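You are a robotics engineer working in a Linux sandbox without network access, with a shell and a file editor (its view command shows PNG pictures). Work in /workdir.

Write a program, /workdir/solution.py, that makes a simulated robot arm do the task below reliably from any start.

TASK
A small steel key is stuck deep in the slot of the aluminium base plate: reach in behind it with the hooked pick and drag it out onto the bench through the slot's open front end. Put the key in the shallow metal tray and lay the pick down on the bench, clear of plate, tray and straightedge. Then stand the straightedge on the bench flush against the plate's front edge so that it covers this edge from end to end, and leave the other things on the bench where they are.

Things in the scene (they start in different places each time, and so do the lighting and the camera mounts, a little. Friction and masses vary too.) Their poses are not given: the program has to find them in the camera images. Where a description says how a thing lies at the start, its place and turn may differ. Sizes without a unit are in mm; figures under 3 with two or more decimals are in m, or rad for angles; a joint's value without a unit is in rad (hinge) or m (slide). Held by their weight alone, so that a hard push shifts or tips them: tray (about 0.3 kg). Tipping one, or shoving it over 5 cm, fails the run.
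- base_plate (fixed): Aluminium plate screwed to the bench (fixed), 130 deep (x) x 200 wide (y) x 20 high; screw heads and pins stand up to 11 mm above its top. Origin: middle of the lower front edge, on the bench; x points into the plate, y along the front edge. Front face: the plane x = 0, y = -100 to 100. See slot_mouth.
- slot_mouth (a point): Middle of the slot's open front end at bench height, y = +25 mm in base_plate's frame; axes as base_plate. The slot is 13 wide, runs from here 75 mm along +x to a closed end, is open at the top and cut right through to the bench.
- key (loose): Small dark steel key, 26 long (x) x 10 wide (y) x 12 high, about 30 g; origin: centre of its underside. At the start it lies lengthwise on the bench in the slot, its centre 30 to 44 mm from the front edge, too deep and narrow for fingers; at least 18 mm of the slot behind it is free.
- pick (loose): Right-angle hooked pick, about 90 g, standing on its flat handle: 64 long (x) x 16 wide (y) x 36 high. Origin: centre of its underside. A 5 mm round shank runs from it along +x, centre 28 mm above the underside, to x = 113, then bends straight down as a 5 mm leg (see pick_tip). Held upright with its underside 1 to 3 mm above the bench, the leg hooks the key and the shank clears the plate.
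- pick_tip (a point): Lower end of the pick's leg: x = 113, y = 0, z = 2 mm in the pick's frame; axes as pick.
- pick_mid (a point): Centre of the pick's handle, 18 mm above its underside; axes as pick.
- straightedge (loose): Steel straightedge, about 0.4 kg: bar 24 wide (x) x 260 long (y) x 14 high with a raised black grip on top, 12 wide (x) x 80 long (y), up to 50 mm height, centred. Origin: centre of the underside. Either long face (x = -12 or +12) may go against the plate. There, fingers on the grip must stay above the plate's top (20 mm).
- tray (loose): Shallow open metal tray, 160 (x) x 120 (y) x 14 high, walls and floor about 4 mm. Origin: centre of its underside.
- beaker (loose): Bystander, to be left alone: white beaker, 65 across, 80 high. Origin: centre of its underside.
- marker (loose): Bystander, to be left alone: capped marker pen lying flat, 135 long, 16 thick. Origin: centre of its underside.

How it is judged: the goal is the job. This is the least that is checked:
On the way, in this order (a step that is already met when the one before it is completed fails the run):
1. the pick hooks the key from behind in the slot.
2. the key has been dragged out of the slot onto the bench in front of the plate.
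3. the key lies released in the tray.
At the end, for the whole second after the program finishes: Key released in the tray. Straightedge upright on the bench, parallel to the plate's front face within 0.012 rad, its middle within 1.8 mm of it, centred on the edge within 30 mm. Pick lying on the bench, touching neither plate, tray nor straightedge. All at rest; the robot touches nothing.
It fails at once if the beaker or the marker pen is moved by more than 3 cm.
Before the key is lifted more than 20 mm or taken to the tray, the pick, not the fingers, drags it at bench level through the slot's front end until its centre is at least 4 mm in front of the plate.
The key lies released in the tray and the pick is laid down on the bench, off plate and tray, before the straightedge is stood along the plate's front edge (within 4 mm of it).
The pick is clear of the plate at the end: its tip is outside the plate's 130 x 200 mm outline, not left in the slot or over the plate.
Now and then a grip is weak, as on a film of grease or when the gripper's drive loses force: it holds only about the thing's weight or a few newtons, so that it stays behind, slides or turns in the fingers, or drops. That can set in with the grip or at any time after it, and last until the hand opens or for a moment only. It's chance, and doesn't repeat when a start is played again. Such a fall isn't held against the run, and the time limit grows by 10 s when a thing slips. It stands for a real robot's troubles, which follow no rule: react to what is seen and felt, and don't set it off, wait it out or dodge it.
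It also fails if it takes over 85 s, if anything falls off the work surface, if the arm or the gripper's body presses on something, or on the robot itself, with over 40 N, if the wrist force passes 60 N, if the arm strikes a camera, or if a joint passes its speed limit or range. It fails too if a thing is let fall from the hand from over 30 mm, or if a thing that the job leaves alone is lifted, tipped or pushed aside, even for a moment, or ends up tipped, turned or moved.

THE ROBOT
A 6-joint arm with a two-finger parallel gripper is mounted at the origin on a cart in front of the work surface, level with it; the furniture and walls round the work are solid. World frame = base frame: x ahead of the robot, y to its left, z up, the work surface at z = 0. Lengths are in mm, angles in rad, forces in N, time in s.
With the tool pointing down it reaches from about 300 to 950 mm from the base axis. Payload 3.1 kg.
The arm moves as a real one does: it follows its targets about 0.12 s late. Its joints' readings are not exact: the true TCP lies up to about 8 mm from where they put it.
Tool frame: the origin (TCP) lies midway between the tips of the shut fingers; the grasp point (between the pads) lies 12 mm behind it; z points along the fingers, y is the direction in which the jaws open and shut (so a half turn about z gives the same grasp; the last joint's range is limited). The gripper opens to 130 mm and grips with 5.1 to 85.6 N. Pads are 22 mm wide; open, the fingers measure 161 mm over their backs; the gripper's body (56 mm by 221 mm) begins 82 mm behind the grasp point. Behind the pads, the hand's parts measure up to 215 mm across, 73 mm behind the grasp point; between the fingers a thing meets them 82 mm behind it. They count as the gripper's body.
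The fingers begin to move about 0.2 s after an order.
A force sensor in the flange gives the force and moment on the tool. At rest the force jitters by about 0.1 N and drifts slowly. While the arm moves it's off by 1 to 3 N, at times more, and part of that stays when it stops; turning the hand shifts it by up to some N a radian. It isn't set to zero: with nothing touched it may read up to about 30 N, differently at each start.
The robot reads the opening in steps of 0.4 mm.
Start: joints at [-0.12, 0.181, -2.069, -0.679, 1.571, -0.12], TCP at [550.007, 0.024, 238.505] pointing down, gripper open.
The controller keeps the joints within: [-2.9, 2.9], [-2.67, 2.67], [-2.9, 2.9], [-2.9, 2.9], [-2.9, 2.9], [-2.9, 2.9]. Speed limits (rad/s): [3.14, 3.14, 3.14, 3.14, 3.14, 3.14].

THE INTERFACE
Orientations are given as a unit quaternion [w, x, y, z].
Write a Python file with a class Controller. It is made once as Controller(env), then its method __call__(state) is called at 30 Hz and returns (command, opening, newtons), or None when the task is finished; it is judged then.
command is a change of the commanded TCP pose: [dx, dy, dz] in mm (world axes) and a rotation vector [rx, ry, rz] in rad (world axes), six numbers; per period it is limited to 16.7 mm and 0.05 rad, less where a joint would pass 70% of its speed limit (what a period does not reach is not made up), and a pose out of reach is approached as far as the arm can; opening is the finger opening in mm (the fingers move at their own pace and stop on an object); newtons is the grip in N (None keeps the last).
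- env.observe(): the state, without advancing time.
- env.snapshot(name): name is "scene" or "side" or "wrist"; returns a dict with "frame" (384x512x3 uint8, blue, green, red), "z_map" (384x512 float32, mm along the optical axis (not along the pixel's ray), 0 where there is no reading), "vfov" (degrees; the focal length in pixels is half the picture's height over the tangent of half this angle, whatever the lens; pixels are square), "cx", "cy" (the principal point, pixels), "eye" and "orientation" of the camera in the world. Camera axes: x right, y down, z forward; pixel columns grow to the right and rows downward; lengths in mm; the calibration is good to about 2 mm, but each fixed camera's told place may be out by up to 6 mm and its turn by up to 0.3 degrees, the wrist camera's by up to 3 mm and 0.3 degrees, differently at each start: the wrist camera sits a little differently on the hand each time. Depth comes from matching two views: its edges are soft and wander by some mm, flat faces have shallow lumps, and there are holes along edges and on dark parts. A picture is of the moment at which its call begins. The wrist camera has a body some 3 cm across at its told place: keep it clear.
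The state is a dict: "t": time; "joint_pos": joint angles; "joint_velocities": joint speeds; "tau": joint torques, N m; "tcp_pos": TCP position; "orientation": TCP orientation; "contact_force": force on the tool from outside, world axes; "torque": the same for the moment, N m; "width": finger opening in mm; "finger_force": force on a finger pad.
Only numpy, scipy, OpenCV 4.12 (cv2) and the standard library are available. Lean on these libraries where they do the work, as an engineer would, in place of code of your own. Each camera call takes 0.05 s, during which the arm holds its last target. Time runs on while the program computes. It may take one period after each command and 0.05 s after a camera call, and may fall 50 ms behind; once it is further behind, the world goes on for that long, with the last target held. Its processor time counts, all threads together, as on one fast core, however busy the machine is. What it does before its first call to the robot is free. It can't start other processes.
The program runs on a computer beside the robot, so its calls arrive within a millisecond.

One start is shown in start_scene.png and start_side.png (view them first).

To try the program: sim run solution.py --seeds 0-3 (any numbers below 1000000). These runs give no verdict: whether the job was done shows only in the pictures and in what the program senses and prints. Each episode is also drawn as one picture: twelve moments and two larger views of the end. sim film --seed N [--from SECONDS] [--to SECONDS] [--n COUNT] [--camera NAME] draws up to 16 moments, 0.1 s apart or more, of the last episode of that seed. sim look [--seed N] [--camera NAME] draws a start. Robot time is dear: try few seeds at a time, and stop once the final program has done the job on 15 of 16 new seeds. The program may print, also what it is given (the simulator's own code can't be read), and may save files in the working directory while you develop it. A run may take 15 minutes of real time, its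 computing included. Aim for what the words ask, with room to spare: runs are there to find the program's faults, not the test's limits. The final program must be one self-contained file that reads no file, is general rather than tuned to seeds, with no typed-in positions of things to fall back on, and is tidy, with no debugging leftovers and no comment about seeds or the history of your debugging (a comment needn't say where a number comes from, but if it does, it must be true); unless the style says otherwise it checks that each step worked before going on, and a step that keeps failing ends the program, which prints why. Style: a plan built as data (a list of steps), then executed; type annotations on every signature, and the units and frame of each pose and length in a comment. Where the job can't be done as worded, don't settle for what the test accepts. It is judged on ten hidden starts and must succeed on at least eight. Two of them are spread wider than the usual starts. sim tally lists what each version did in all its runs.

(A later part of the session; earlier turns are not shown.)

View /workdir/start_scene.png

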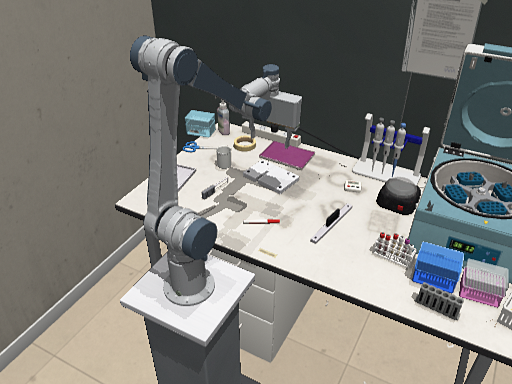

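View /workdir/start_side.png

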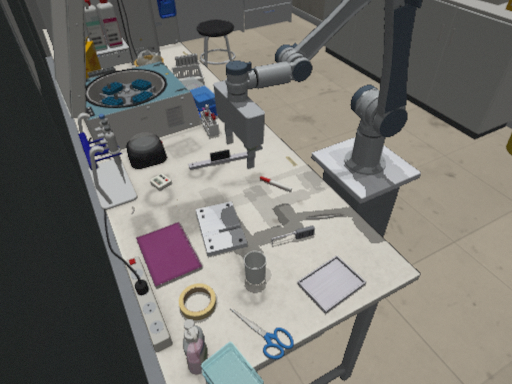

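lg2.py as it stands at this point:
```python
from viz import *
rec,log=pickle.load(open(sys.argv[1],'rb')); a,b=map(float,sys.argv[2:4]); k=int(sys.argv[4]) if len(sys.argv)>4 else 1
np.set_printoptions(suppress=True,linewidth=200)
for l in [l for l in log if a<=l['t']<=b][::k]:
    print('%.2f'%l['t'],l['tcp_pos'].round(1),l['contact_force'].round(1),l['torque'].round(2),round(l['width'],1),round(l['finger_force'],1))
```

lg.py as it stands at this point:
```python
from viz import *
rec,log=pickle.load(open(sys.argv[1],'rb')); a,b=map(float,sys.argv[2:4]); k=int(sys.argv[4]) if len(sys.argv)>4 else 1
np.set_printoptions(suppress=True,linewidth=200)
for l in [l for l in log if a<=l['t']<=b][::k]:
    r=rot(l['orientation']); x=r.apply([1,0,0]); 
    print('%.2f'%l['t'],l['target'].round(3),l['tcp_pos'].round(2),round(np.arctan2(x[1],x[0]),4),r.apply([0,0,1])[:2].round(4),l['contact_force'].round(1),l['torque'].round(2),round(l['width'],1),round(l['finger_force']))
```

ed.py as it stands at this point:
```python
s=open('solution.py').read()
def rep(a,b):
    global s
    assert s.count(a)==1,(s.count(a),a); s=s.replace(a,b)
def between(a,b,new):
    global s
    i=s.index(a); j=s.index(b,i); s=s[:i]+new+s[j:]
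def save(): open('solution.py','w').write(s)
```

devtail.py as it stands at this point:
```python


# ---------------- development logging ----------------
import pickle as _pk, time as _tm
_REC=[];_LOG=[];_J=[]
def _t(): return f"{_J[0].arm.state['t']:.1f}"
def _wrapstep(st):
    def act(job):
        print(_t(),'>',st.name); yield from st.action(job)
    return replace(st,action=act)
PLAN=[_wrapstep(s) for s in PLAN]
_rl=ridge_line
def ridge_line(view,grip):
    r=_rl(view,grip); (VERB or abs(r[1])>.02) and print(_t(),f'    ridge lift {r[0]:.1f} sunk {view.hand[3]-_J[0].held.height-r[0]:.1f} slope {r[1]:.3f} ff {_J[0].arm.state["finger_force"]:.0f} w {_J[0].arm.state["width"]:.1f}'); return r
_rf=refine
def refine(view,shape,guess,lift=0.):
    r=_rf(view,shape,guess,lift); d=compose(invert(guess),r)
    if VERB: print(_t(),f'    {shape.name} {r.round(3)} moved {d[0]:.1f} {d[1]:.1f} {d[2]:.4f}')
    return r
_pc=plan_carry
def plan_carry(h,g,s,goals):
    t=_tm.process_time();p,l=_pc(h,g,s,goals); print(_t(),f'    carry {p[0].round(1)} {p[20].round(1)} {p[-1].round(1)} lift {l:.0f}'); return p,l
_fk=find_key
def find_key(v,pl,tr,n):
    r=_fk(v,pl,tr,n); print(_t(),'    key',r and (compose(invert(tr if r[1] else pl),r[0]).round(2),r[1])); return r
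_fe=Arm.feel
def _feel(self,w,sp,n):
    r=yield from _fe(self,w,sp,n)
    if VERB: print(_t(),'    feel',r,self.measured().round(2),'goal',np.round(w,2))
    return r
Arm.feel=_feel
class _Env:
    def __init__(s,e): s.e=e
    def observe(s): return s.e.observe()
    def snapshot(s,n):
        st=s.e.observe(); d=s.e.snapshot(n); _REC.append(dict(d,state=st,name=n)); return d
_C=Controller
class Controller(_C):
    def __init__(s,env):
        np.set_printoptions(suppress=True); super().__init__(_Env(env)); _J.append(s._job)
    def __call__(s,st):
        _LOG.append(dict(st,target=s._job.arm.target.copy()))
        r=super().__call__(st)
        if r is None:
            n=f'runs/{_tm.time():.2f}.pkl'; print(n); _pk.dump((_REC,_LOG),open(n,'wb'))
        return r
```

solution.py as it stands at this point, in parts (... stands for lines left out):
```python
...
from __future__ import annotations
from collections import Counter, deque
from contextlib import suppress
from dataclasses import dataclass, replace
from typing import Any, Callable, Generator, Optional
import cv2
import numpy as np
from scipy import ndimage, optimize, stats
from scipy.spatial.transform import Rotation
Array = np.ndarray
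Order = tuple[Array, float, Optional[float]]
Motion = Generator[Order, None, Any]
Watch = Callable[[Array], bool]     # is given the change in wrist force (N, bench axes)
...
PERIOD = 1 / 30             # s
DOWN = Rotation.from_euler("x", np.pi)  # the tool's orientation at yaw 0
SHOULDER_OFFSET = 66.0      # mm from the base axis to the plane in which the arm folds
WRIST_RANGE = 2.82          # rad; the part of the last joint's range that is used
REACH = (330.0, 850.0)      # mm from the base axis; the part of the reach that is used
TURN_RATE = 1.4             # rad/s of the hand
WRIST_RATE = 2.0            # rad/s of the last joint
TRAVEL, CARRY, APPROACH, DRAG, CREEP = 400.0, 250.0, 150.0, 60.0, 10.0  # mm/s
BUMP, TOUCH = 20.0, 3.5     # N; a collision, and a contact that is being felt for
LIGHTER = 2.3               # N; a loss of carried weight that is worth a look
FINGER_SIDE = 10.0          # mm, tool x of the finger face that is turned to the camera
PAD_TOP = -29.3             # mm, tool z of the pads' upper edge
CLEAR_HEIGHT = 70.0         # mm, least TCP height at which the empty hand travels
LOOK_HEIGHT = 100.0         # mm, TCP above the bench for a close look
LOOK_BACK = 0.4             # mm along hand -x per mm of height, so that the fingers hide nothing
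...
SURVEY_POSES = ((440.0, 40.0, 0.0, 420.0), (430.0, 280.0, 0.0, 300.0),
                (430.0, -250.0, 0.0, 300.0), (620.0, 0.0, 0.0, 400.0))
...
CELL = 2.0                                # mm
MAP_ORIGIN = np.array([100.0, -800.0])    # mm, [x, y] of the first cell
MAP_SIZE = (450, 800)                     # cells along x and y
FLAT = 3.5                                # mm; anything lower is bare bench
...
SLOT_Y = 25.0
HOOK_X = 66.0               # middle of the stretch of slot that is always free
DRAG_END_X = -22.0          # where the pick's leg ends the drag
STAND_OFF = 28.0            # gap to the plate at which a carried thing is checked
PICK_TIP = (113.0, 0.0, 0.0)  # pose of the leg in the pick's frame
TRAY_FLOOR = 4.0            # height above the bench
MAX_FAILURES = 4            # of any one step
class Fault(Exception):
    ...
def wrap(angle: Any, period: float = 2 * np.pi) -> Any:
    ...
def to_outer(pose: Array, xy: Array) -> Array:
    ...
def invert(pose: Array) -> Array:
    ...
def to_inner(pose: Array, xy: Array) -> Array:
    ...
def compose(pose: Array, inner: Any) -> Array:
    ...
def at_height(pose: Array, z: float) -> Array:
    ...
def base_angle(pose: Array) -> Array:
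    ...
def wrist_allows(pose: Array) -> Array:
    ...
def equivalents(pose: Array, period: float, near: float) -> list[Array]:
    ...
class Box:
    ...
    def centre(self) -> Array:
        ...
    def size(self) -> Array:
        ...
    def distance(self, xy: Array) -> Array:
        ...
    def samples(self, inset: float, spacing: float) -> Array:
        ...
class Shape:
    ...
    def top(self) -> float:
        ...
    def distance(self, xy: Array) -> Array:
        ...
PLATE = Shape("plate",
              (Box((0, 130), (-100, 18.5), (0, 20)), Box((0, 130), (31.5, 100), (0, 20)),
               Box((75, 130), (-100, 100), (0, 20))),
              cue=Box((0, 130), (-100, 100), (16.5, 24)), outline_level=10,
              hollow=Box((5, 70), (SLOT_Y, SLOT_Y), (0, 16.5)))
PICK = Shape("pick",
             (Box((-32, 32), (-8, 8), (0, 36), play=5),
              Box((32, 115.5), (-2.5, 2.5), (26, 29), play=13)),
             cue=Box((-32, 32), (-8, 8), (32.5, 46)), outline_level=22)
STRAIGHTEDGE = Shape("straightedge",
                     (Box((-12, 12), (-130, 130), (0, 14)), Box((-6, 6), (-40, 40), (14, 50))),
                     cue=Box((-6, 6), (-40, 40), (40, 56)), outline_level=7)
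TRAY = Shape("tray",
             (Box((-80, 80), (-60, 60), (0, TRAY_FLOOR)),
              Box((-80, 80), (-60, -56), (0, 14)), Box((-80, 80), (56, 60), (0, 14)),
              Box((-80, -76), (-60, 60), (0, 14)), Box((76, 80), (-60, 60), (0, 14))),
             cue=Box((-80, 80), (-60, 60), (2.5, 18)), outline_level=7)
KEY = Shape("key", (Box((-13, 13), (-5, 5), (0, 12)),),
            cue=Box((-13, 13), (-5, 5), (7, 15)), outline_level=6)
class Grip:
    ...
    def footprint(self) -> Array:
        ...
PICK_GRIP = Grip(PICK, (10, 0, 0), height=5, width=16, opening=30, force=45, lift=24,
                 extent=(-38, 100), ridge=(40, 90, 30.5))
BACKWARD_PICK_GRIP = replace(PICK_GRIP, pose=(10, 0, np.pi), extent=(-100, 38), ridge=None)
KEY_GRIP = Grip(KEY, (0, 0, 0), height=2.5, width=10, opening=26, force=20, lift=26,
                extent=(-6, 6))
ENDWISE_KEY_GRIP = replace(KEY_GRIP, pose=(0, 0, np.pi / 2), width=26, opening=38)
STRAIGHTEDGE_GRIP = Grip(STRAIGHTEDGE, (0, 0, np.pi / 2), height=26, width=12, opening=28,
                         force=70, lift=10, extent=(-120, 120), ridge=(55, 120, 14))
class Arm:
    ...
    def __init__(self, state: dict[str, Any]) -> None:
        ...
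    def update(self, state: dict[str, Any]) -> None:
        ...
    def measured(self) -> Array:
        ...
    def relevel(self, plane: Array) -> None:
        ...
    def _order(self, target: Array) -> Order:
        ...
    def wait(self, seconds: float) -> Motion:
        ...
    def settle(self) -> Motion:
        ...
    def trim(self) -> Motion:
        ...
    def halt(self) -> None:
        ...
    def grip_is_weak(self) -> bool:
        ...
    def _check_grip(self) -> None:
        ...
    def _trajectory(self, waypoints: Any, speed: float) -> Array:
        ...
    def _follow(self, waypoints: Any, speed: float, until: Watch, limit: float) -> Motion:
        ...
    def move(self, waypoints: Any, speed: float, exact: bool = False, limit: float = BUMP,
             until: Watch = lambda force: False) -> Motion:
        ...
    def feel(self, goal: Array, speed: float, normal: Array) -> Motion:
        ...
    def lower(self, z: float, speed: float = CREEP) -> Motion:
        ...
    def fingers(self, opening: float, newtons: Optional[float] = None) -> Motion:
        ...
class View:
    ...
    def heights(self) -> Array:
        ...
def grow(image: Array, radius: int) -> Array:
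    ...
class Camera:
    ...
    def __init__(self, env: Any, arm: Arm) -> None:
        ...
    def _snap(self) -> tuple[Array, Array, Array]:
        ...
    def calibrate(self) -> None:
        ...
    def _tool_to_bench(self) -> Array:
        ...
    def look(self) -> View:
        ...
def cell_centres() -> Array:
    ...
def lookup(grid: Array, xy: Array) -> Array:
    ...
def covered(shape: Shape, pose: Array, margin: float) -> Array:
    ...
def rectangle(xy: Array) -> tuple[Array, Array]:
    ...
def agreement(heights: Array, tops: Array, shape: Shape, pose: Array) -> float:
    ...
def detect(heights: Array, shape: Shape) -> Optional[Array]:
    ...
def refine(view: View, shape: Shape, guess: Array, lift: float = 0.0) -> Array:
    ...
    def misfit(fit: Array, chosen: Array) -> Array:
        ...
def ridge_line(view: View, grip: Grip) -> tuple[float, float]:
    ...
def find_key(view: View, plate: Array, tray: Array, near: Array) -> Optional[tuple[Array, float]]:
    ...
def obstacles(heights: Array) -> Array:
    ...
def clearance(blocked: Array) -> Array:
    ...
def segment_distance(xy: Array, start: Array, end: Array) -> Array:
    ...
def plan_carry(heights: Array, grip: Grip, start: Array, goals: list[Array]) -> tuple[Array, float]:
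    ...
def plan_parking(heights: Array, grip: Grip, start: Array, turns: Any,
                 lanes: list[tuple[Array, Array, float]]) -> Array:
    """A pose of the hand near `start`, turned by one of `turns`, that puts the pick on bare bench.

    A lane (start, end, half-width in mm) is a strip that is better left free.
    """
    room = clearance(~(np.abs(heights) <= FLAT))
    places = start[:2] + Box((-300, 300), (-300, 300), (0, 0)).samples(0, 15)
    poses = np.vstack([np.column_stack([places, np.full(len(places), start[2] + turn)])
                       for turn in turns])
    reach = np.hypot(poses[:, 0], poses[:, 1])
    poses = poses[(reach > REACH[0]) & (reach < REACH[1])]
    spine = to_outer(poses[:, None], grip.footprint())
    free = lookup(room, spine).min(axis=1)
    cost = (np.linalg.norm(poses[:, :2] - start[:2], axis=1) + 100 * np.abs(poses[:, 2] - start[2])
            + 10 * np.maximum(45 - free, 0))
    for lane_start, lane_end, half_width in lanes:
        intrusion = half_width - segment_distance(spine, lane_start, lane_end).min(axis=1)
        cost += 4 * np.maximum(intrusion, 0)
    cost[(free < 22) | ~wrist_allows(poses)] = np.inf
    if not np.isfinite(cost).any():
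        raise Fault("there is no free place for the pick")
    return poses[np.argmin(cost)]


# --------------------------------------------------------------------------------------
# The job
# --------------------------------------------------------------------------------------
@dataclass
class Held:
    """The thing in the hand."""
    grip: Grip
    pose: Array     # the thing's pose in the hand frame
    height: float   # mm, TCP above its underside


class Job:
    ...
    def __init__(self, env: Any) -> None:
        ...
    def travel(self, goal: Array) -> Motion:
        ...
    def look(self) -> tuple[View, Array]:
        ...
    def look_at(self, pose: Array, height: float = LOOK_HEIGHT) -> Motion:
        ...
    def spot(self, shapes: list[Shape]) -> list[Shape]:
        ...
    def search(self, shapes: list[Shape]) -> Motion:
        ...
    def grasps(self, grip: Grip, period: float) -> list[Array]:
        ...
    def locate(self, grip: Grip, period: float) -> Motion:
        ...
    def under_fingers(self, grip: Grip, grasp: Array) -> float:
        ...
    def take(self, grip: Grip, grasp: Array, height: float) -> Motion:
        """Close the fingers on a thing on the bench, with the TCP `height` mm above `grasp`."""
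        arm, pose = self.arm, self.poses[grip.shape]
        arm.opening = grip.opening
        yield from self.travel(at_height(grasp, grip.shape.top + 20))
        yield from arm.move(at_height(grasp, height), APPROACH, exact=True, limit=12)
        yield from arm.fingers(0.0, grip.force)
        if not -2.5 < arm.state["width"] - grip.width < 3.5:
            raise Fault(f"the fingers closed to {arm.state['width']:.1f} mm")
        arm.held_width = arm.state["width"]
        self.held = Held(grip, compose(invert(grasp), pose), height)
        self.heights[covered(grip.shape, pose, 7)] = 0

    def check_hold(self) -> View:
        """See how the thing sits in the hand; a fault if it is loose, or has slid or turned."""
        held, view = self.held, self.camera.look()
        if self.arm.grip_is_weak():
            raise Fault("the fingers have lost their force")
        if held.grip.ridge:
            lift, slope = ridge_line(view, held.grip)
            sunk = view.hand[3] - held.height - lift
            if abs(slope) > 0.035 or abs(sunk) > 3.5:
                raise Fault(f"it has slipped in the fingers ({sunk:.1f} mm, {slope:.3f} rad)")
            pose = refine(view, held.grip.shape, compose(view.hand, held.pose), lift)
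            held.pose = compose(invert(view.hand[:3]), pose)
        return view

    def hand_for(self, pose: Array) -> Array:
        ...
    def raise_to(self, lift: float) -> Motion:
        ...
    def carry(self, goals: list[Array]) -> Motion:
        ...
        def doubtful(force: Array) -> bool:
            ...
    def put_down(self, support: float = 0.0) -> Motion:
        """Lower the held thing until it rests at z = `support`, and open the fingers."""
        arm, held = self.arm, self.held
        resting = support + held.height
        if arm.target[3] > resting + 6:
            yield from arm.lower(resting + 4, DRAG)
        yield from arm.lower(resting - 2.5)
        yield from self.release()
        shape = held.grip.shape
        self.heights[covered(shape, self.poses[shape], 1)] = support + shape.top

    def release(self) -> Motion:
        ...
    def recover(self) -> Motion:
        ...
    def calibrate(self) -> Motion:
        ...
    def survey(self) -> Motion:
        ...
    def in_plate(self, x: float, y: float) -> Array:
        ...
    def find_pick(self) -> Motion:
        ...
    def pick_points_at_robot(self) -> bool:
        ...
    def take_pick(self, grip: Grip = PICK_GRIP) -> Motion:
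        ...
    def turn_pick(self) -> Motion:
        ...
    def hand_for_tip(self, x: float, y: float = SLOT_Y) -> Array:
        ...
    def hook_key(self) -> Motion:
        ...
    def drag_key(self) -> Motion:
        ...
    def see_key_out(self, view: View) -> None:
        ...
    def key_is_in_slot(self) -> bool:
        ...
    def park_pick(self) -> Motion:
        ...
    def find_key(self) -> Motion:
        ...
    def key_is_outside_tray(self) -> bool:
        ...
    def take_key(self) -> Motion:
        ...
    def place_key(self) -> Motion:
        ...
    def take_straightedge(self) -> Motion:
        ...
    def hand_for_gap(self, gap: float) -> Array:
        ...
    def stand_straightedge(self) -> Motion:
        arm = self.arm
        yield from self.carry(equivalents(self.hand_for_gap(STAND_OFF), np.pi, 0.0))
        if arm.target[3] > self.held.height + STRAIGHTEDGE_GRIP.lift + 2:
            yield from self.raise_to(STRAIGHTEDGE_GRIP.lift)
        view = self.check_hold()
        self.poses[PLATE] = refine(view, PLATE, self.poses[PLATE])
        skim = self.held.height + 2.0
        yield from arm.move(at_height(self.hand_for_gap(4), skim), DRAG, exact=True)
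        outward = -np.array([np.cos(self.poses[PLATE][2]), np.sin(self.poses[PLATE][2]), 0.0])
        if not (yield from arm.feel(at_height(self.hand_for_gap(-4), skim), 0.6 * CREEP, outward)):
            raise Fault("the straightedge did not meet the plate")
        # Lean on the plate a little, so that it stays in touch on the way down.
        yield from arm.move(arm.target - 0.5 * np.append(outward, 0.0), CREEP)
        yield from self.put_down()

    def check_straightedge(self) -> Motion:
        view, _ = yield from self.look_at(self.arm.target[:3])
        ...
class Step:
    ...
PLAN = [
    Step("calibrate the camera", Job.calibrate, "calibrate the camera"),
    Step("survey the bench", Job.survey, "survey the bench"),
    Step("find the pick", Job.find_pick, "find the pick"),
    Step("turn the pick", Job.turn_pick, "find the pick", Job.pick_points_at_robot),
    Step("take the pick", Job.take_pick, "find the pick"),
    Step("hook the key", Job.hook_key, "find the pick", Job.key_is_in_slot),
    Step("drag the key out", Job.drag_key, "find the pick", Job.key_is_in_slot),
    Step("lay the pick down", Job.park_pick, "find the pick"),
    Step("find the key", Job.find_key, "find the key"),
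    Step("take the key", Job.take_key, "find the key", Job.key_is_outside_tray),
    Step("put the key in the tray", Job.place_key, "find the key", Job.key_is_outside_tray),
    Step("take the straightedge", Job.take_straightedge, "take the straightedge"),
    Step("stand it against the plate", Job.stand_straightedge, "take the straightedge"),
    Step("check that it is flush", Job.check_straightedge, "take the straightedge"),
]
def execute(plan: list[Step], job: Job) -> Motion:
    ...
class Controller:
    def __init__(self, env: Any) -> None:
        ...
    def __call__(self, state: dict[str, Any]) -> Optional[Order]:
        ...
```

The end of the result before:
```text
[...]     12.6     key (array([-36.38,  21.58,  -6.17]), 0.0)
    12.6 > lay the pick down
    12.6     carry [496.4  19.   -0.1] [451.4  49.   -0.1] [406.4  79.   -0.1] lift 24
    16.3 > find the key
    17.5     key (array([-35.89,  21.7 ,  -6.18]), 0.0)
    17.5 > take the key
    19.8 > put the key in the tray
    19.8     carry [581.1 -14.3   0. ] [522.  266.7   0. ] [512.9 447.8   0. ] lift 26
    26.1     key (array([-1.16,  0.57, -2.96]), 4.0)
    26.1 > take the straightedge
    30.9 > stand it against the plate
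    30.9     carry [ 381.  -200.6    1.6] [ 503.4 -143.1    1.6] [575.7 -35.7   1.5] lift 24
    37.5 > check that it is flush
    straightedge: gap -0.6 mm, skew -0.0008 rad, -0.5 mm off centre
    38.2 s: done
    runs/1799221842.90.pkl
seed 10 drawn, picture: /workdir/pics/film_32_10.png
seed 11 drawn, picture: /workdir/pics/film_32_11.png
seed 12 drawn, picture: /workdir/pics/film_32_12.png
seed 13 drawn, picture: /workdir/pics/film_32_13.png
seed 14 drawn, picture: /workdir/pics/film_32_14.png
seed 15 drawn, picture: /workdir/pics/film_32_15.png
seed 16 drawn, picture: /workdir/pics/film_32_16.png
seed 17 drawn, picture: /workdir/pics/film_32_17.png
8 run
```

```bash
cd /workdir; python3 lg2.py runs/1799221829.86.pkl 33 37 2
```

```text
33.02 [540.6 -86.1  33.9] [ 6.7 10.5 -5.2] [ 1.02 -0.23  0.  ] 11.8 70.0
33.09 [544.9 -77.4  34.2] [ 4.3  4.6 -5.2] [-0.05  0.04  0.02] 11.8 70.0
33.16 [547.9 -71.7  34.3] [ 4.5  5.1 -5.1] [0.05 0.01 0.02] 11.8 70.0
33.23 [549.5 -69.1  34.3] [ 4.6  4.7 -5. ] [0.02 0.02 0.02] 11.8 70.0
33.29 [549.8 -68.5  34. ] [ 3.9  4.2 -4.9] [-0.02  0.04  0.04] 11.8 70.0
33.36 [549.7 -68.7  33.6] [ 3.6  3.6 -5.2] [-0.06  0.08  0.04] 11.8 70.0
33.48 [549.6 -69.2  32.9] [ 3.5  4.1 -4.5] [-0.04  0.1   0.04] 11.8 70.0
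33.54 [550.5 -69.8  32.3] [ 3.   4.2 -4.7] [-0.05  0.13  0.04] 11.8 70.0
33.61 [552.9 -70.7  31.3] [ 3.4  4.  -4.9] [-0.08  0.11  0.03] 11.8 70.0
33.67 [556.3 -70.6  30.2] [ 3.4  4.2 -4.2] [-0.05  0.06  0.04] 11.8 70.0
33.74 [560.  -70.5  29. ] [ 3.6  4.1 -4.7] [-0.05  0.05  0.05] 11.8 70.0
33.81 [563.7 -69.8  27.7] [ 4.   3.1 -4.6] [-0.06  0.05  0.05] 11.8 70.0
33.88 [567.6 -68.5  26.5] [ 3.6  3.5 -4.8] [-0.04  0.05  0.05] 11.8 70.0
33.94 [571.2 -67.   25.5] [ 4.4  3.9 -5.2] [-0.05 -0.01  0.05] 11.8 70.0
34.01 [573.1 -66.   24.9] [ 4.3  3.9 -4.3] [-0.07 -0.    0.03] 11.8 70.0
34.08 [573.9 -64.9  24.6] [ 3.7  4.1 -4.1] [-0.05  0.03  0.03] 11.8 70.0
34.14 [574.1 -64.2  24.6] [ 4.5  5.2 -5.2] [ 0.07 -0.02  0.04] 11.8 52.5
34.21 [574.1 -64.8  24.7] [ 3.7  4.1 -3.9] [-0.08  0.07  0.04] 11.8 23.8
34.27 [574.  -65.3  24.6] [ 3.8  4.3 -4.4] [-0.05  0.06  0.04] 11.8 70.0
34.34 [573.9 -65.4  24.5] [ 4.   4.5 -3.9] [-0.05  0.04  0.06] 11.8 70.0
34.41 [573.9 -65.3  24.4] [ 4.   4.4 -2.4] [-0.06  0.12  0.04] 11.8 70.0
34.48 [573.9 -65.3  24.4] [ 2.9  5.3 -1.8] [0.   0.31 0.06] 11.8 70.0
34.54 [574.  -65.5  24.4] [ 3.8  5.  -3.3] [0.04 0.06 0.03] 11.8 70.0
34.61 [574.1 -65.9  24.4] [ 3.9  5.  -3.5] [0.03 0.05 0.04] 11.8 70.0
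34.67 [574.1 -66.1  24.4] [ 4.2  5.4 -2.7] [0.1  0.1  0.05] 11.8 70.0
34.74 [574.1 -66.1  24.4] [ 3.9  5.7 -1.2] [0.2  0.18 0.05] 11.8 70.0
34.81 [574.1 -66.1  24.4] [3.2 6.  0.7] [0.28 0.31 0.04] 11.8 70.0
34.88 [574.2 -66.1  24.4] [2.2 6.6 2.5] [0.36 0.5  0.03] 11.8 70.0
34.94 [574.2 -66.1  24.4] [-0.8  7.9  5.7] [0.56 1.27 0.04] 11.8 70.0
35.01 [574.3 -66.2  24.4] [-2.3  7.9  6.4] [0.6  1.52 0.03] 11.8 70.0
35.08 [574.5 -66.3  24.4] [2.8 6.4 0. ] [0.32 0.4  0.03] 11.8 70.0
35.14 [574.5 -66.4  24.4] [1.  7.3 3.7] [0.45 0.74 0.04] 11.8 70.0
35.21 [574.6 -66.4  24.4] [-0.8  7.3  5.6] [0.52 1.11 0.05] 11.8 70.0
35.27 [574.6 -66.3  24.4] [-2.6  8.   7.3] [0.62 1.51 0.05] 11.8 70.0
35.34 [574.6 -66.4  24.4] [-3.1  8.1  8.9] [0.66 1.67 0.03] 11.8 70.0
35.41 [574.6 -66.4  24.4] [-3.5  8.2  9.1] [0.67 1.73 0.01] 11.8 70.0
35.48 [574.6 -66.3  24.4] [-3.3  8.2  9.3] [0.66 1.75 0.03] 11.8 70.0
35.54 [574.6 -66.3  24.4] [-3.4  8.1  9.4] [0.67 1.74 0.02] 11.8 70.0
35.61 [574.6 -66.4  24.4] [-4.   8.3 10.3] [0.69 1.87 0.03] 11.8 70.0
35.67 [574.7 -66.4  24.3] [-7.9  9.2 18.1] [0.9  2.83 0.01] 11.8 70.0
35.74 [574.7 -66.4  24.3] [-10.7  10.3  21.5] [1.08 3.5  0.02] 11.8 70.1
35.81 [574.7 -66.4  24.3] [-8.   9.3 15.2] [0.94 2.9  0.03] 11.8 70.0
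35.88 [574.7 -66.4  24.3] [-7.2  9.2 14.3] [0.88 2.61 0.01] 11.8 70.0
35.94 [574.7 -66.4  24.4] [-7.1  9.  14.1] [0.87 2.53 0.02] 11.8 70.0
36.01 [574.7 -66.4  24.3] [-6.9  9.1 14.7] [0.87 2.51 0.04] 11.8 70.0
36.08 [574.7 -67.5  24.3] [ 2.9  4.3 -1.4] [-0.05  0.14  0.06] 21.2 0.0
36.14 [574.8 -68.6  24.3] [ 3.5  4.7 -2.1] [-0.07  0.1   0.05] 26.3 0.0
36.21 [574.8 -69.4  24.3] [ 4.5  4.1 -1.9] [-0.06  0.06  0.04] 27.5 0.0
36.27 [574.6 -69.8  24.3] [ 4.   4.6 -2.1] [-0.05  0.06  0.05] 27.9 0.0
36.34 [574.8 -68.6  24.2] [ 4.4  4.8 -1.5] [-0.04  0.06  0.04] 27.9 0.0
36.41 [574.5 -68.5  24.3] [ 4.2  4.9 -2.8] [-0.04  0.07  0.04] 27.9 0.0
36.48 [574.1 -68.4  26.8] [ 3.6  4.6 -3.3] [-0.07  0.07  0.05] 27.9 0.0
36.54 [574.3 -68.4  33.2] [ 4.1  4.1 -3. ] [-0.06  0.08  0.04] 27.9 0.0
36.61 [574.8 -68.2  41.9] [ 3.9  4.4 -1.7] [-0.05  0.03  0.03] 27.9 0.0
36.67 [575.2 -68.   51.1] [ 4.8  4.8 -2.9] [-0.07  0.09  0.04] 27.9 0.0
36.74 [575.7 -67.9  59.2] [ 4.3  4.5 -1.9] [-0.04  0.05  0.04] 27.9 0.0
36.81 [575.9 -67.6  64.3] [ 4.1  4.3 -0.6] [-0.06  0.05  0.05] 27.9 0.0
36.88 [575.6 -67.1  66. ] [ 4.2  4.7 -1.7] [-0.07  0.06  0.05] 27.9 0.0
36.94 [575.2 -66.4  66.2] [ 3.8  4.2 -1.7] [-0.05  0.08  0.05] 27.9 0.0
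```

```bash
cd /workdir; python3 lg.py runs/1799221829.86.pkl 32.6 33.2 1; sim film --seed 14 --from 32 --to 33.5 --n 6 --camera side
```

```text
32.62 [ 520.16  -147.04    -0.929   35.88 ] [ 521.61 -173.06   32.23] -0.7761 [-0.0109  0.0076] [ 2.6  2.1 -4.7] [-0.07  0.11 -0.04] 11.8 70
32.66 [ 521.061 -139.786   -0.975   35.88 ] [ 521.32 -165.77   32.25] -0.8226 [-0.011   0.0077] [ 2.7  3.3 -4.4] [-0.05  0.09 -0.04] 11.8 70
32.69 [ 522.349 -132.531   -1.022   35.88 ] [ 521.35 -158.5    32.23] -0.8694 [-0.0112  0.0077] [ 3.   3.9 -4.6] [-0.08  0.11 -0.04] 11.8 70
32.73 [ 524.024 -125.277   -1.069   35.88 ] [ 521.78 -151.26   32.23] -0.9165 [-0.0113  0.0077] [ 2.9  4.8 -5.5] [-0.07  0.12 -0.04] 11.8 70
32.76 [ 526.086 -118.023   -1.115   35.88 ] [ 522.66 -144.02   32.29] -0.9637 [-0.0113  0.0077] [ 2.3  4.8 -5.2] [-0.07  0.12 -0.03] 11.8 70
32.79 [ 528.536 -110.768   -1.162   35.88 ] [ 523.81 -136.77   32.25] -1.011 [-0.0115  0.0078] [ 2.9  3.4 -5.5] [-0.06  0.12 -0.03] 11.8 70
32.83 [ 531.365 -103.528   -1.209   35.88 ] [ 525.41 -129.52   32.26] -1.0584 [-0.0116  0.0078] [ 3.1  2.6 -6.1] [-0.06  0.1  -0.01] 11.8 70
32.86 [534.436 -96.499  -1.254  35.88 ] [ 527.26 -122.23   32.3 ] -1.1058 [-0.0115  0.0077] [ 4.3  3.7 -6. ] [-0.1  -0.04  0.01] 11.8 70
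32.89 [537.321 -90.275  -1.294  35.88 ] [ 528.99 -114.83   32.32] -1.1532 [-0.0115  0.0077] [ 3.2  4.7 -5.6] [-0.02  0.21 -0.  ] 11.8 70
32.92 [539.977 -84.857  -1.329  35.88 ] [ 531.44 -107.55   32.6 ] -1.1982 [-0.0109  0.0076] [ 4.1  4.1 -5.7] [-0.02  0.16 -0.01] 11.8 70
32.96 [542.362 -80.246  -1.358  35.88 ] [ 534.39 -100.48   33.13] -1.2396 [-0.0097  0.0073] [ 4.6  4.  -4.6] [-0.04  0.06 -0.01] 11.8 70
32.99 [544.43  -76.44   -1.383  35.88 ] [537.45 -93.43  33.63] -1.2766 [-0.0086  0.0071] [ 5.2  3.6 -5. ] [-0.05  0.05 -0.  ] 11.8 70
33.02 [546.14  -73.441  -1.402  35.88 ] [540.56 -86.09  33.92] -1.3108 [-0.0063  0.0136] [ 6.7 10.5 -5.2] [ 1.02 -0.23  0.  ] 11.8 70
33.06 [547.449 -71.247  -1.416  35.88 ] [542.86 -81.39  34.06] -1.3407 [-0.0062  0.013 ] [ 4.7  5.8 -5. ] [-0.03  0.07  0.02] 11.8 70
33.09 [548.315 -69.86   -1.425  35.88 ] [544.93 -77.43  34.17] -1.366 [-0.0061  0.0129] [ 4.3  4.6 -5.2] [-0.05  0.04  0.02] 11.8 70
33.12 [548.7   -69.264  -1.429  35.88 ] [546.62 -74.18  34.22] -1.3863 [-0.0061  0.0129] [ 4.5  4.5 -4.9] [0.06 0.   0.01] 11.8 70
33.16 [548.7   -69.264  -1.429  35.88 ] [547.93 -71.74  34.26] -1.4016 [-0.0061  0.0129] [ 4.5  5.1 -5.1] [0.05 0.01 0.02] 11.8 70
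33.19 [548.7   -69.264  -1.429  35.88 ] [548.88 -70.09  34.32] -1.4123 [-0.006   0.0128] [ 5.1  4.7 -4.9] [ 0.05 -0.01  0.04] 11.8 70
picture: /workdir/pics/part_0_14.png
```

```bash
cd /workdir; python3 - <<'E'
from ed import *
rep("""            sunk = view.hand[3] - held.height - lift
            if abs(slope) > 0.035 or abs(sunk) > 3.5:""","""            sunk = view.hand[3] - lift - held.taken_at
            if abs(slope) > 0.03 or abs(sunk) > 3.5:""")
rep("""            held.pose = compose(invert(view.hand[:3]), pose)
""","""            held.pose, held.height = compose(invert(view.hand[:3]), pose), held.taken_at + sunk
""")
rep("""    pose: Array     # the thing's pose in the hand frame
    height: float   # mm, TCP above its underside
""","""    pose: Array         # the thing's pose in the hand frame
    height: float       # mm, TCP above its underside as last seen
    taken_at: float     # mm, the same when the fingers closed
""")
rep("compose(invert(grasp), pose), height)","compose(invert(grasp), pose), height, height)")
between("        outward = -np.array(","        # Lean on the plate",'''        outward = -np.array([np.cos(self.poses[PLATE][2]), np.sin(self.poses[PLATE][2]), 0.0])
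        for _ in range(3):
            if not (yield from arm.feel(at_height(self.hand_for_gap(-4), skim), 0.6 * CREEP, outward)):
                raise Fault("the straightedge did not meet the plate")
            if (arm.measured() - at_height(self.hand_for_gap(0), skim))[:2] @ outward[:2] < 1.5:
                break
            skim += 2.5     # stopped short of the plate: it rubs on the bench
            yield from arm.move(at_height(self.hand_for_gap(3), skim), DRAG)
''')
rep("""        if arm.target[3] > resting + 6:
""","""        if arm.target[3] > resting + 9:
""")
save()
t=open('devtail.py').read()
t=t.replace("print(_t(),'>',st.name);","print(_t(),'>',st.name); _AT.setdefault(st.name,job.arm.state['t']);").replace("_REC=[];","_AT={};_REC=[];")
t=t.replace("        r=super().__call__(st)\n","""        on=False
        for k,(name,delay,dur) in enumerate(INJ):
            if name in _AT and 0<st['t']-_AT[name]-delay<dur and s._job.held and _AT.setdefault(k,s._job.held) is s._job.held: on=True
            if name in _AT and 0<st['t']-_AT[name]-delay<dur+.6 and s._job.held: st=dict(st,finger_force=s._job.held.grip.force)
        r=super().__call__(st)
        if on and r and s._job.held: r=(r[0],s._job.held.grip.width+1.5,r[2])
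""")
open('devtail.py','w').write(t)
E
cat > dev.sh <<'E'
#!/bin/bash
f=dev${4}.py
(cat solution.py; echo "VERB=${2:-0}"; echo "INJ=${3:-[]}"; cat devtail.py) > $f; sim run $f --seeds $1
E
./dev.sh 18 0 "[('hook the key',1.2,9),('put the key in the tray',1.5,9),('stand it against the plate',1.2,9)]" a
./dev.sh 19 0 "[('hook the key',3.3,.3),('lay the pick down',.3,9),('put the key in the tray',2.,9)]" b
./dev.sh 20 0 "[('drag the key out',.8,9),('stand it against the plate',1.4,.2)]" c
```

```text
seed 18: ran (44.77 s)
  peaks (forces smoothed over 0.04 s; joint_speed as a share of its limit): {'wrist_N': 2.47, 'joint_speed': 0.56}
  printed:
    0.0 > calibrate the camera
    0.0 > survey the bench
    1.2 > find the pick
    2.9     key None
    2.9 > take the pick
    5.3 > hook the key
    5.3     carry [474.6 243.4   1.4] [429.1 107.4   0.6] [433.7  21.4  -0.2] lift 24
    7.5 s: 'hook the key' failed: the fingers have lost their force
    10.3 > find the pick
    17.6 s: 'find the pick' failed: cannot find the pick
    17.9 > find the pick
    26.1 s: 'find the pick' failed: cannot find the pick
    26.4 > find the pick
    34.7 s: 'find the pick' failed: cannot find the pick
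    34.9 > find the pick
    43.2 s: 'find the pick' failed: cannot find the pick
    stopping: 'find the pick' failed 4 times
    runs/1799221944.68.pkl
seed 18 drawn, picture: /workdir/pics/film_33_18.png
1 run
seed 19: ran (49.48 s, 0.17 s of it while the program computed)
  peaks (forces smoothed over 0.04 s; joint_speed as a share of its limit): {'wrist_N': 21.19, 'joint_speed': 0.43}
  printed:
    0.0 > calibrate the camera
    0.0 > survey the bench
    1.2 > find the pick
    3.4     key None
    3.4 > take the pick
    5.7 > hook the key
    5.7     carry [557.2 227.    2.1] [442.6 150.    1. ] [477.9 123.   -0.2] lift 24
    9.5 s: 'hook the key' failed: the fingers have lost their force
    13.2 > find the pick
    13.8     key (array([-38.78,  18.21,  -3.14]), 0.0)
    13.8 > take the pick
    16.1 > lay the pick down
    16.1     carry [483.4 122.5  -0.2] [463.4 167.5  -0.2] [393.4 212.5  -0.2] lift 24
    16.8 s: 'lay the pick down' failed: the fingers have lost their force
    19.6 > find the pick
    20.2     key None
    20.2 > take the pick
    22.5 > lay the pick down
    22.5     carry [483.6 121.2  -0.2] [463.6 191.2  -0.2] [393.6 211.2  -0.2] lift 24
    26.9 > find the key
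    28.1     key (array([-39.02,  21.98,  -6.03]), 0.0)
    28.1 > take the key
    30.4 > put the key in the tray
    30.4     carry [567.6 102.1   0.1] [536.6 270.7   0.1] [505.6 439.4   0.1] lift 26
    35.5     key (array([ 6.88, 22.73,  0.19]), 4.0)
    35.5 > take the straightedge
    40.2 > stand it against the plate
    40.2     carry [ 569.2 -315.5   -1.1] [515.7 -42.4  -1.8] [562.3  80.7  -1.8] lift 10
    47.3 > check that it is flush
    straightedge: gap -0.1 mm, skew -0.0007 rad, -0.3 mm off centre
    48.0 s: done
    runs/1799221994.50.pkl
seed 19 drawn, picture: /workdir/pics/film_34_19.png
1 run
seed 20: ran (64.88 s, 0.28 s of it while the program computed)
  peaks (forces smoothed over 0.04 s; joint_speed as a share of its limit): {'wrist_N': 30.85, 'joint_speed': 0.52}
  printed:
    0.0 > calibrate the camera
    0.0 > survey the bench
    1.2 > find the pick
    3.5     key None
    3.5 > take the pick
    5.9 > hook the key
    5.9     carry [517.  100.4   2.3] [415.4  27.8  -0. ] [463.8  55.2  -0. ] lift 24
    8.4 s: 'hook the key' failed: the fingers have lost their force
    11.2 > find the pick
    11.8     key None
    11.8 > take the pick
    14.2 > hook the key
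    14.2     carry [419.3  30.1   0.2] [441.6  42.6   0.1] [463.8  55.2  -0. ] lift 24
    19.2 > drag the key out
    21.0 s: 'drag the key out' failed: the fingers have lost their force
    22.8 > find the pick
    23.5     key (array([ -77.65, -224.66,   -6.03]), 0.0)
    23.5 > take the pick
    25.9 > hook the key
    25.9     carry [508.8  51.1   0. ] [485.5  50.9   0. ] [462.2  50.8   0. ] lift 28
    30.2 > drag the key out
    33.2     key (array([-35.67,  21.46,  -6.11]), 0.0)
    33.2 > lay the pick down
    33.2     carry [469.6  75.2   0. ] [377.1  75.2   0. ] [334.6  75.2   0. ] lift 24
    37.1 > find the key
    38.2     key (array([-34.9 ,  20.52,  -6.12]), 0.0)
    38.2 > take the key
    40.4 > put the key in the tray
    40.4     carry [558.2  46.3   0.2] [495.2 153.5   0.2] [482.3 310.6   0.2] lift 26
    46.0     key (array([-4.06, -0.96, -2.87]), 4.0)
    46.0 > take the straightedge
    50.6 > stand it against the plate
    50.6     carry [ 507.8 -324.5    1.5] [530.5 -74.4   1.5] [553.2  25.8   1.6] lift 10
    52.6     ridge lift 3.0 sunk 6.5 slope -0.035 ff 69 w 11.4
    52.6 s: 'stand it against the plate' failed: it has slipped in the fingers (7.7 mm, -0.035 rad)
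    54.1 > take the straightedge
    57.1 > stand it against the plate
    57.1     carry [ 534.7 -106.     1.5] [543.9 -15.1   1.6] [553.2  25.8   1.6] lift 10
    62.7 > check that it is flush
    straightedge: gap 0.1 mm, skew 0.0010 rad, 0.3 mm off centre
    63.4 s: done
    runs/1799222057.35.pkl
seed 20 drawn, picture: /workdir/pics/film_35_20.png
1 run
```

```bash
cd /workdir; sim film --seed 18 --from 6.3 --to 10.3 --n 16 --camera wrist; python3 lg2.py runs/1799221944.68.pkl 6.2 10 3
```

View /workdir/pics/part_0_18.png

```text
picture: /workdir/pics/part_1_18.png
6.22 [465.6 220.8  25.9] [-2.  -7.1 -0.9] [ 0.08 -0.02  0.26] 15.7 45.0
6.32 [457.5 199.6  25.7] [-4.2 -9.1 -0.4] [-0.    0.01  0.28] 15.7 45.0
6.42 [449.5 176.6  25.6] [-4.8 -9.5  0.1] [-0.02  0.03  0.28] 15.7 45.0
6.52 [442.3 153.7  25.6] [-4.2 -9.2 -0.3] [-0.05  0.01  0.3 ] 15.7 45.0
6.62 [436.4 131.5  25.8] [-3.5 -9.6 -0.4] [-0.03  0.04  0.32] 15.7 45.0
6.72 [432.5 110.4  26.6] [-3.4 -7.9  0.6] [-0.02  0.04  0.3 ] 15.7 45.0
6.82 [430.1  90.8  27.3] [-2.5 -6.7 -0.1] [ 0.02 -0.01  0.3 ] 17.3 0.6
6.92 [428.7  74.4  27.5] [-3.5 -6.9 -0.1] [ 0.11 -0.1   0.3 ] 17.3 0.9
7.02 [428.5  57.8  27.4] [-5.7 -7.2 -0.4] [-0.01  0.03  0.28] 17.7 0.0
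7.12 [429.9  42.6  27.4] [-4.2 -6.9 -0.3] [-0.02  0.01  0.25] 17.7 0.0
7.22 [431.4  31.1  27.3] [-4.5 -6.1  1. ] [-0.03  0.    0.21] 17.7 0.0
7.32 [433.2  23.6  27. ] [-3.6 -7.3  0. ] [-0.04 -0.01  0.21] 17.7 0.0
7.42 [434.2  20.3  26.7] [-3.3 -6.2  0.7] [-0.03 -0.01  0.2 ] 17.7 0.0
7.52 [434.4  19.8  26.6] [-3.6 -6.   0.5] [-0.   0.   0.2] 17.7 0.0
7.67 [434.6  20.8  26.6] [-3.6 -6.   0.9] [0.01 0.01 0.21] 17.7 0.0
7.77 [434.7  21.8  26.4] [-3.7 -5.2  0.3] [ 0.08 -0.01  0.19] 17.7 0.0
7.87 [434.5  21.6  26.1] [-3.6 -6.   1. ] [-0.    0.01  0.21] 17.7 0.0
7.97 [434.8  21.4  25.1] [-3.8 -6.3  0.7] [-0.    0.02  0.2 ] 17.7 0.0
8.07 [435.2  21.2  22.9] [-3.3 -5.8  0.8] [0.01 0.01 0.2 ] 17.7 0.0
8.17 [434.9  21.1  20.3] [-3.5 -5.7  1.2] [0.01 0.   0.21] 17.7 0.0
8.27 [434.6  20.9  17.7] [-3.7 -5.8  1. ] [0.02 0.04 0.2 ] 17.7 0.0
8.37 [434.5  20.8  15.2] [-3.7 -6.   1.1] [0.01 0.01 0.2 ] 17.7 0.0
8.47 [434.4  20.8  12.7] [-3.4 -6.   1.2] [0.02 0.03 0.21] 17.7 0.0
8.57 [434.3  20.8  10.2] [-3.5 -5.9  1.1] [0.02 0.01 0.21] 17.7 0.0
8.67 [434.3  20.7   7.7] [-3.8 -5.7  1. ] [0.02 0.02 0.2 ] 17.7 0.0
8.77 [434.3  20.7   5.2] [-3.6 -5.9  0.9] [0.03 0.02 0.2 ] 17.7 0.0
8.87 [434.2  20.7   2.9] [-3.4 -6.1 -0. ] [0.02 0.01 0.22] 17.7 0.0
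8.97 [434.2  20.7   2. ] [-3.4 -6.4  0.7] [0.01 0.01 0.21] 17.7 0.0
9.07 [434.3  20.7   1.9] [-3.5 -6.1  0.8] [0.01 0.02 0.21] 17.7 0.0
9.17 [434.3  20.7   1.9] [-3.1 -5.9  1.1] [0.01 0.02 0.2 ] 17.7 0.0
9.27 [434.2  19.    1.9] [-3.3 -5.7  1. ] [-0.03  0.02  0.21] 27.9 0.3
9.37 [434.2  19.1   1.9] [-3.5 -6.1  0.6] [-0.07  0.01  0.22] 29.9 0.2
9.47 [434.3  19.3   1.9] [-3.6 -6.9  0.8] [-0.11  0.03  0.2 ] 29.9 0.2
9.57 [434.3  19.6   2.1] [-3.6 -6.5 -0.4] [-0.04 -0.02  0.22] 29.9 0.1
9.67 [433.3  19.8   6.9] [-2.9 -5.9 -1.1] [-0.05 -0.02  0.21] 29.9 0.1
9.77 [432.1  20.1  19.6] [-3.9 -5.9 -0.4] [0.   0.01 0.19] 29.9 0.0
9.87 [432.6  20.   38.9] [-3.7 -5.7  1.2] [-0.02 -0.01  0.22] 29.9 0.0
9.97 [433.2  20.3  55.5] [-3.1 -6.4  2. ] [-0.05 -0.01  0.22] 29.9 0.0
```

```text
The path /workdir/pics/part_0_18.png does not exist. Please provide a valid path.
```

View /workdir/pics/part_1_18.png

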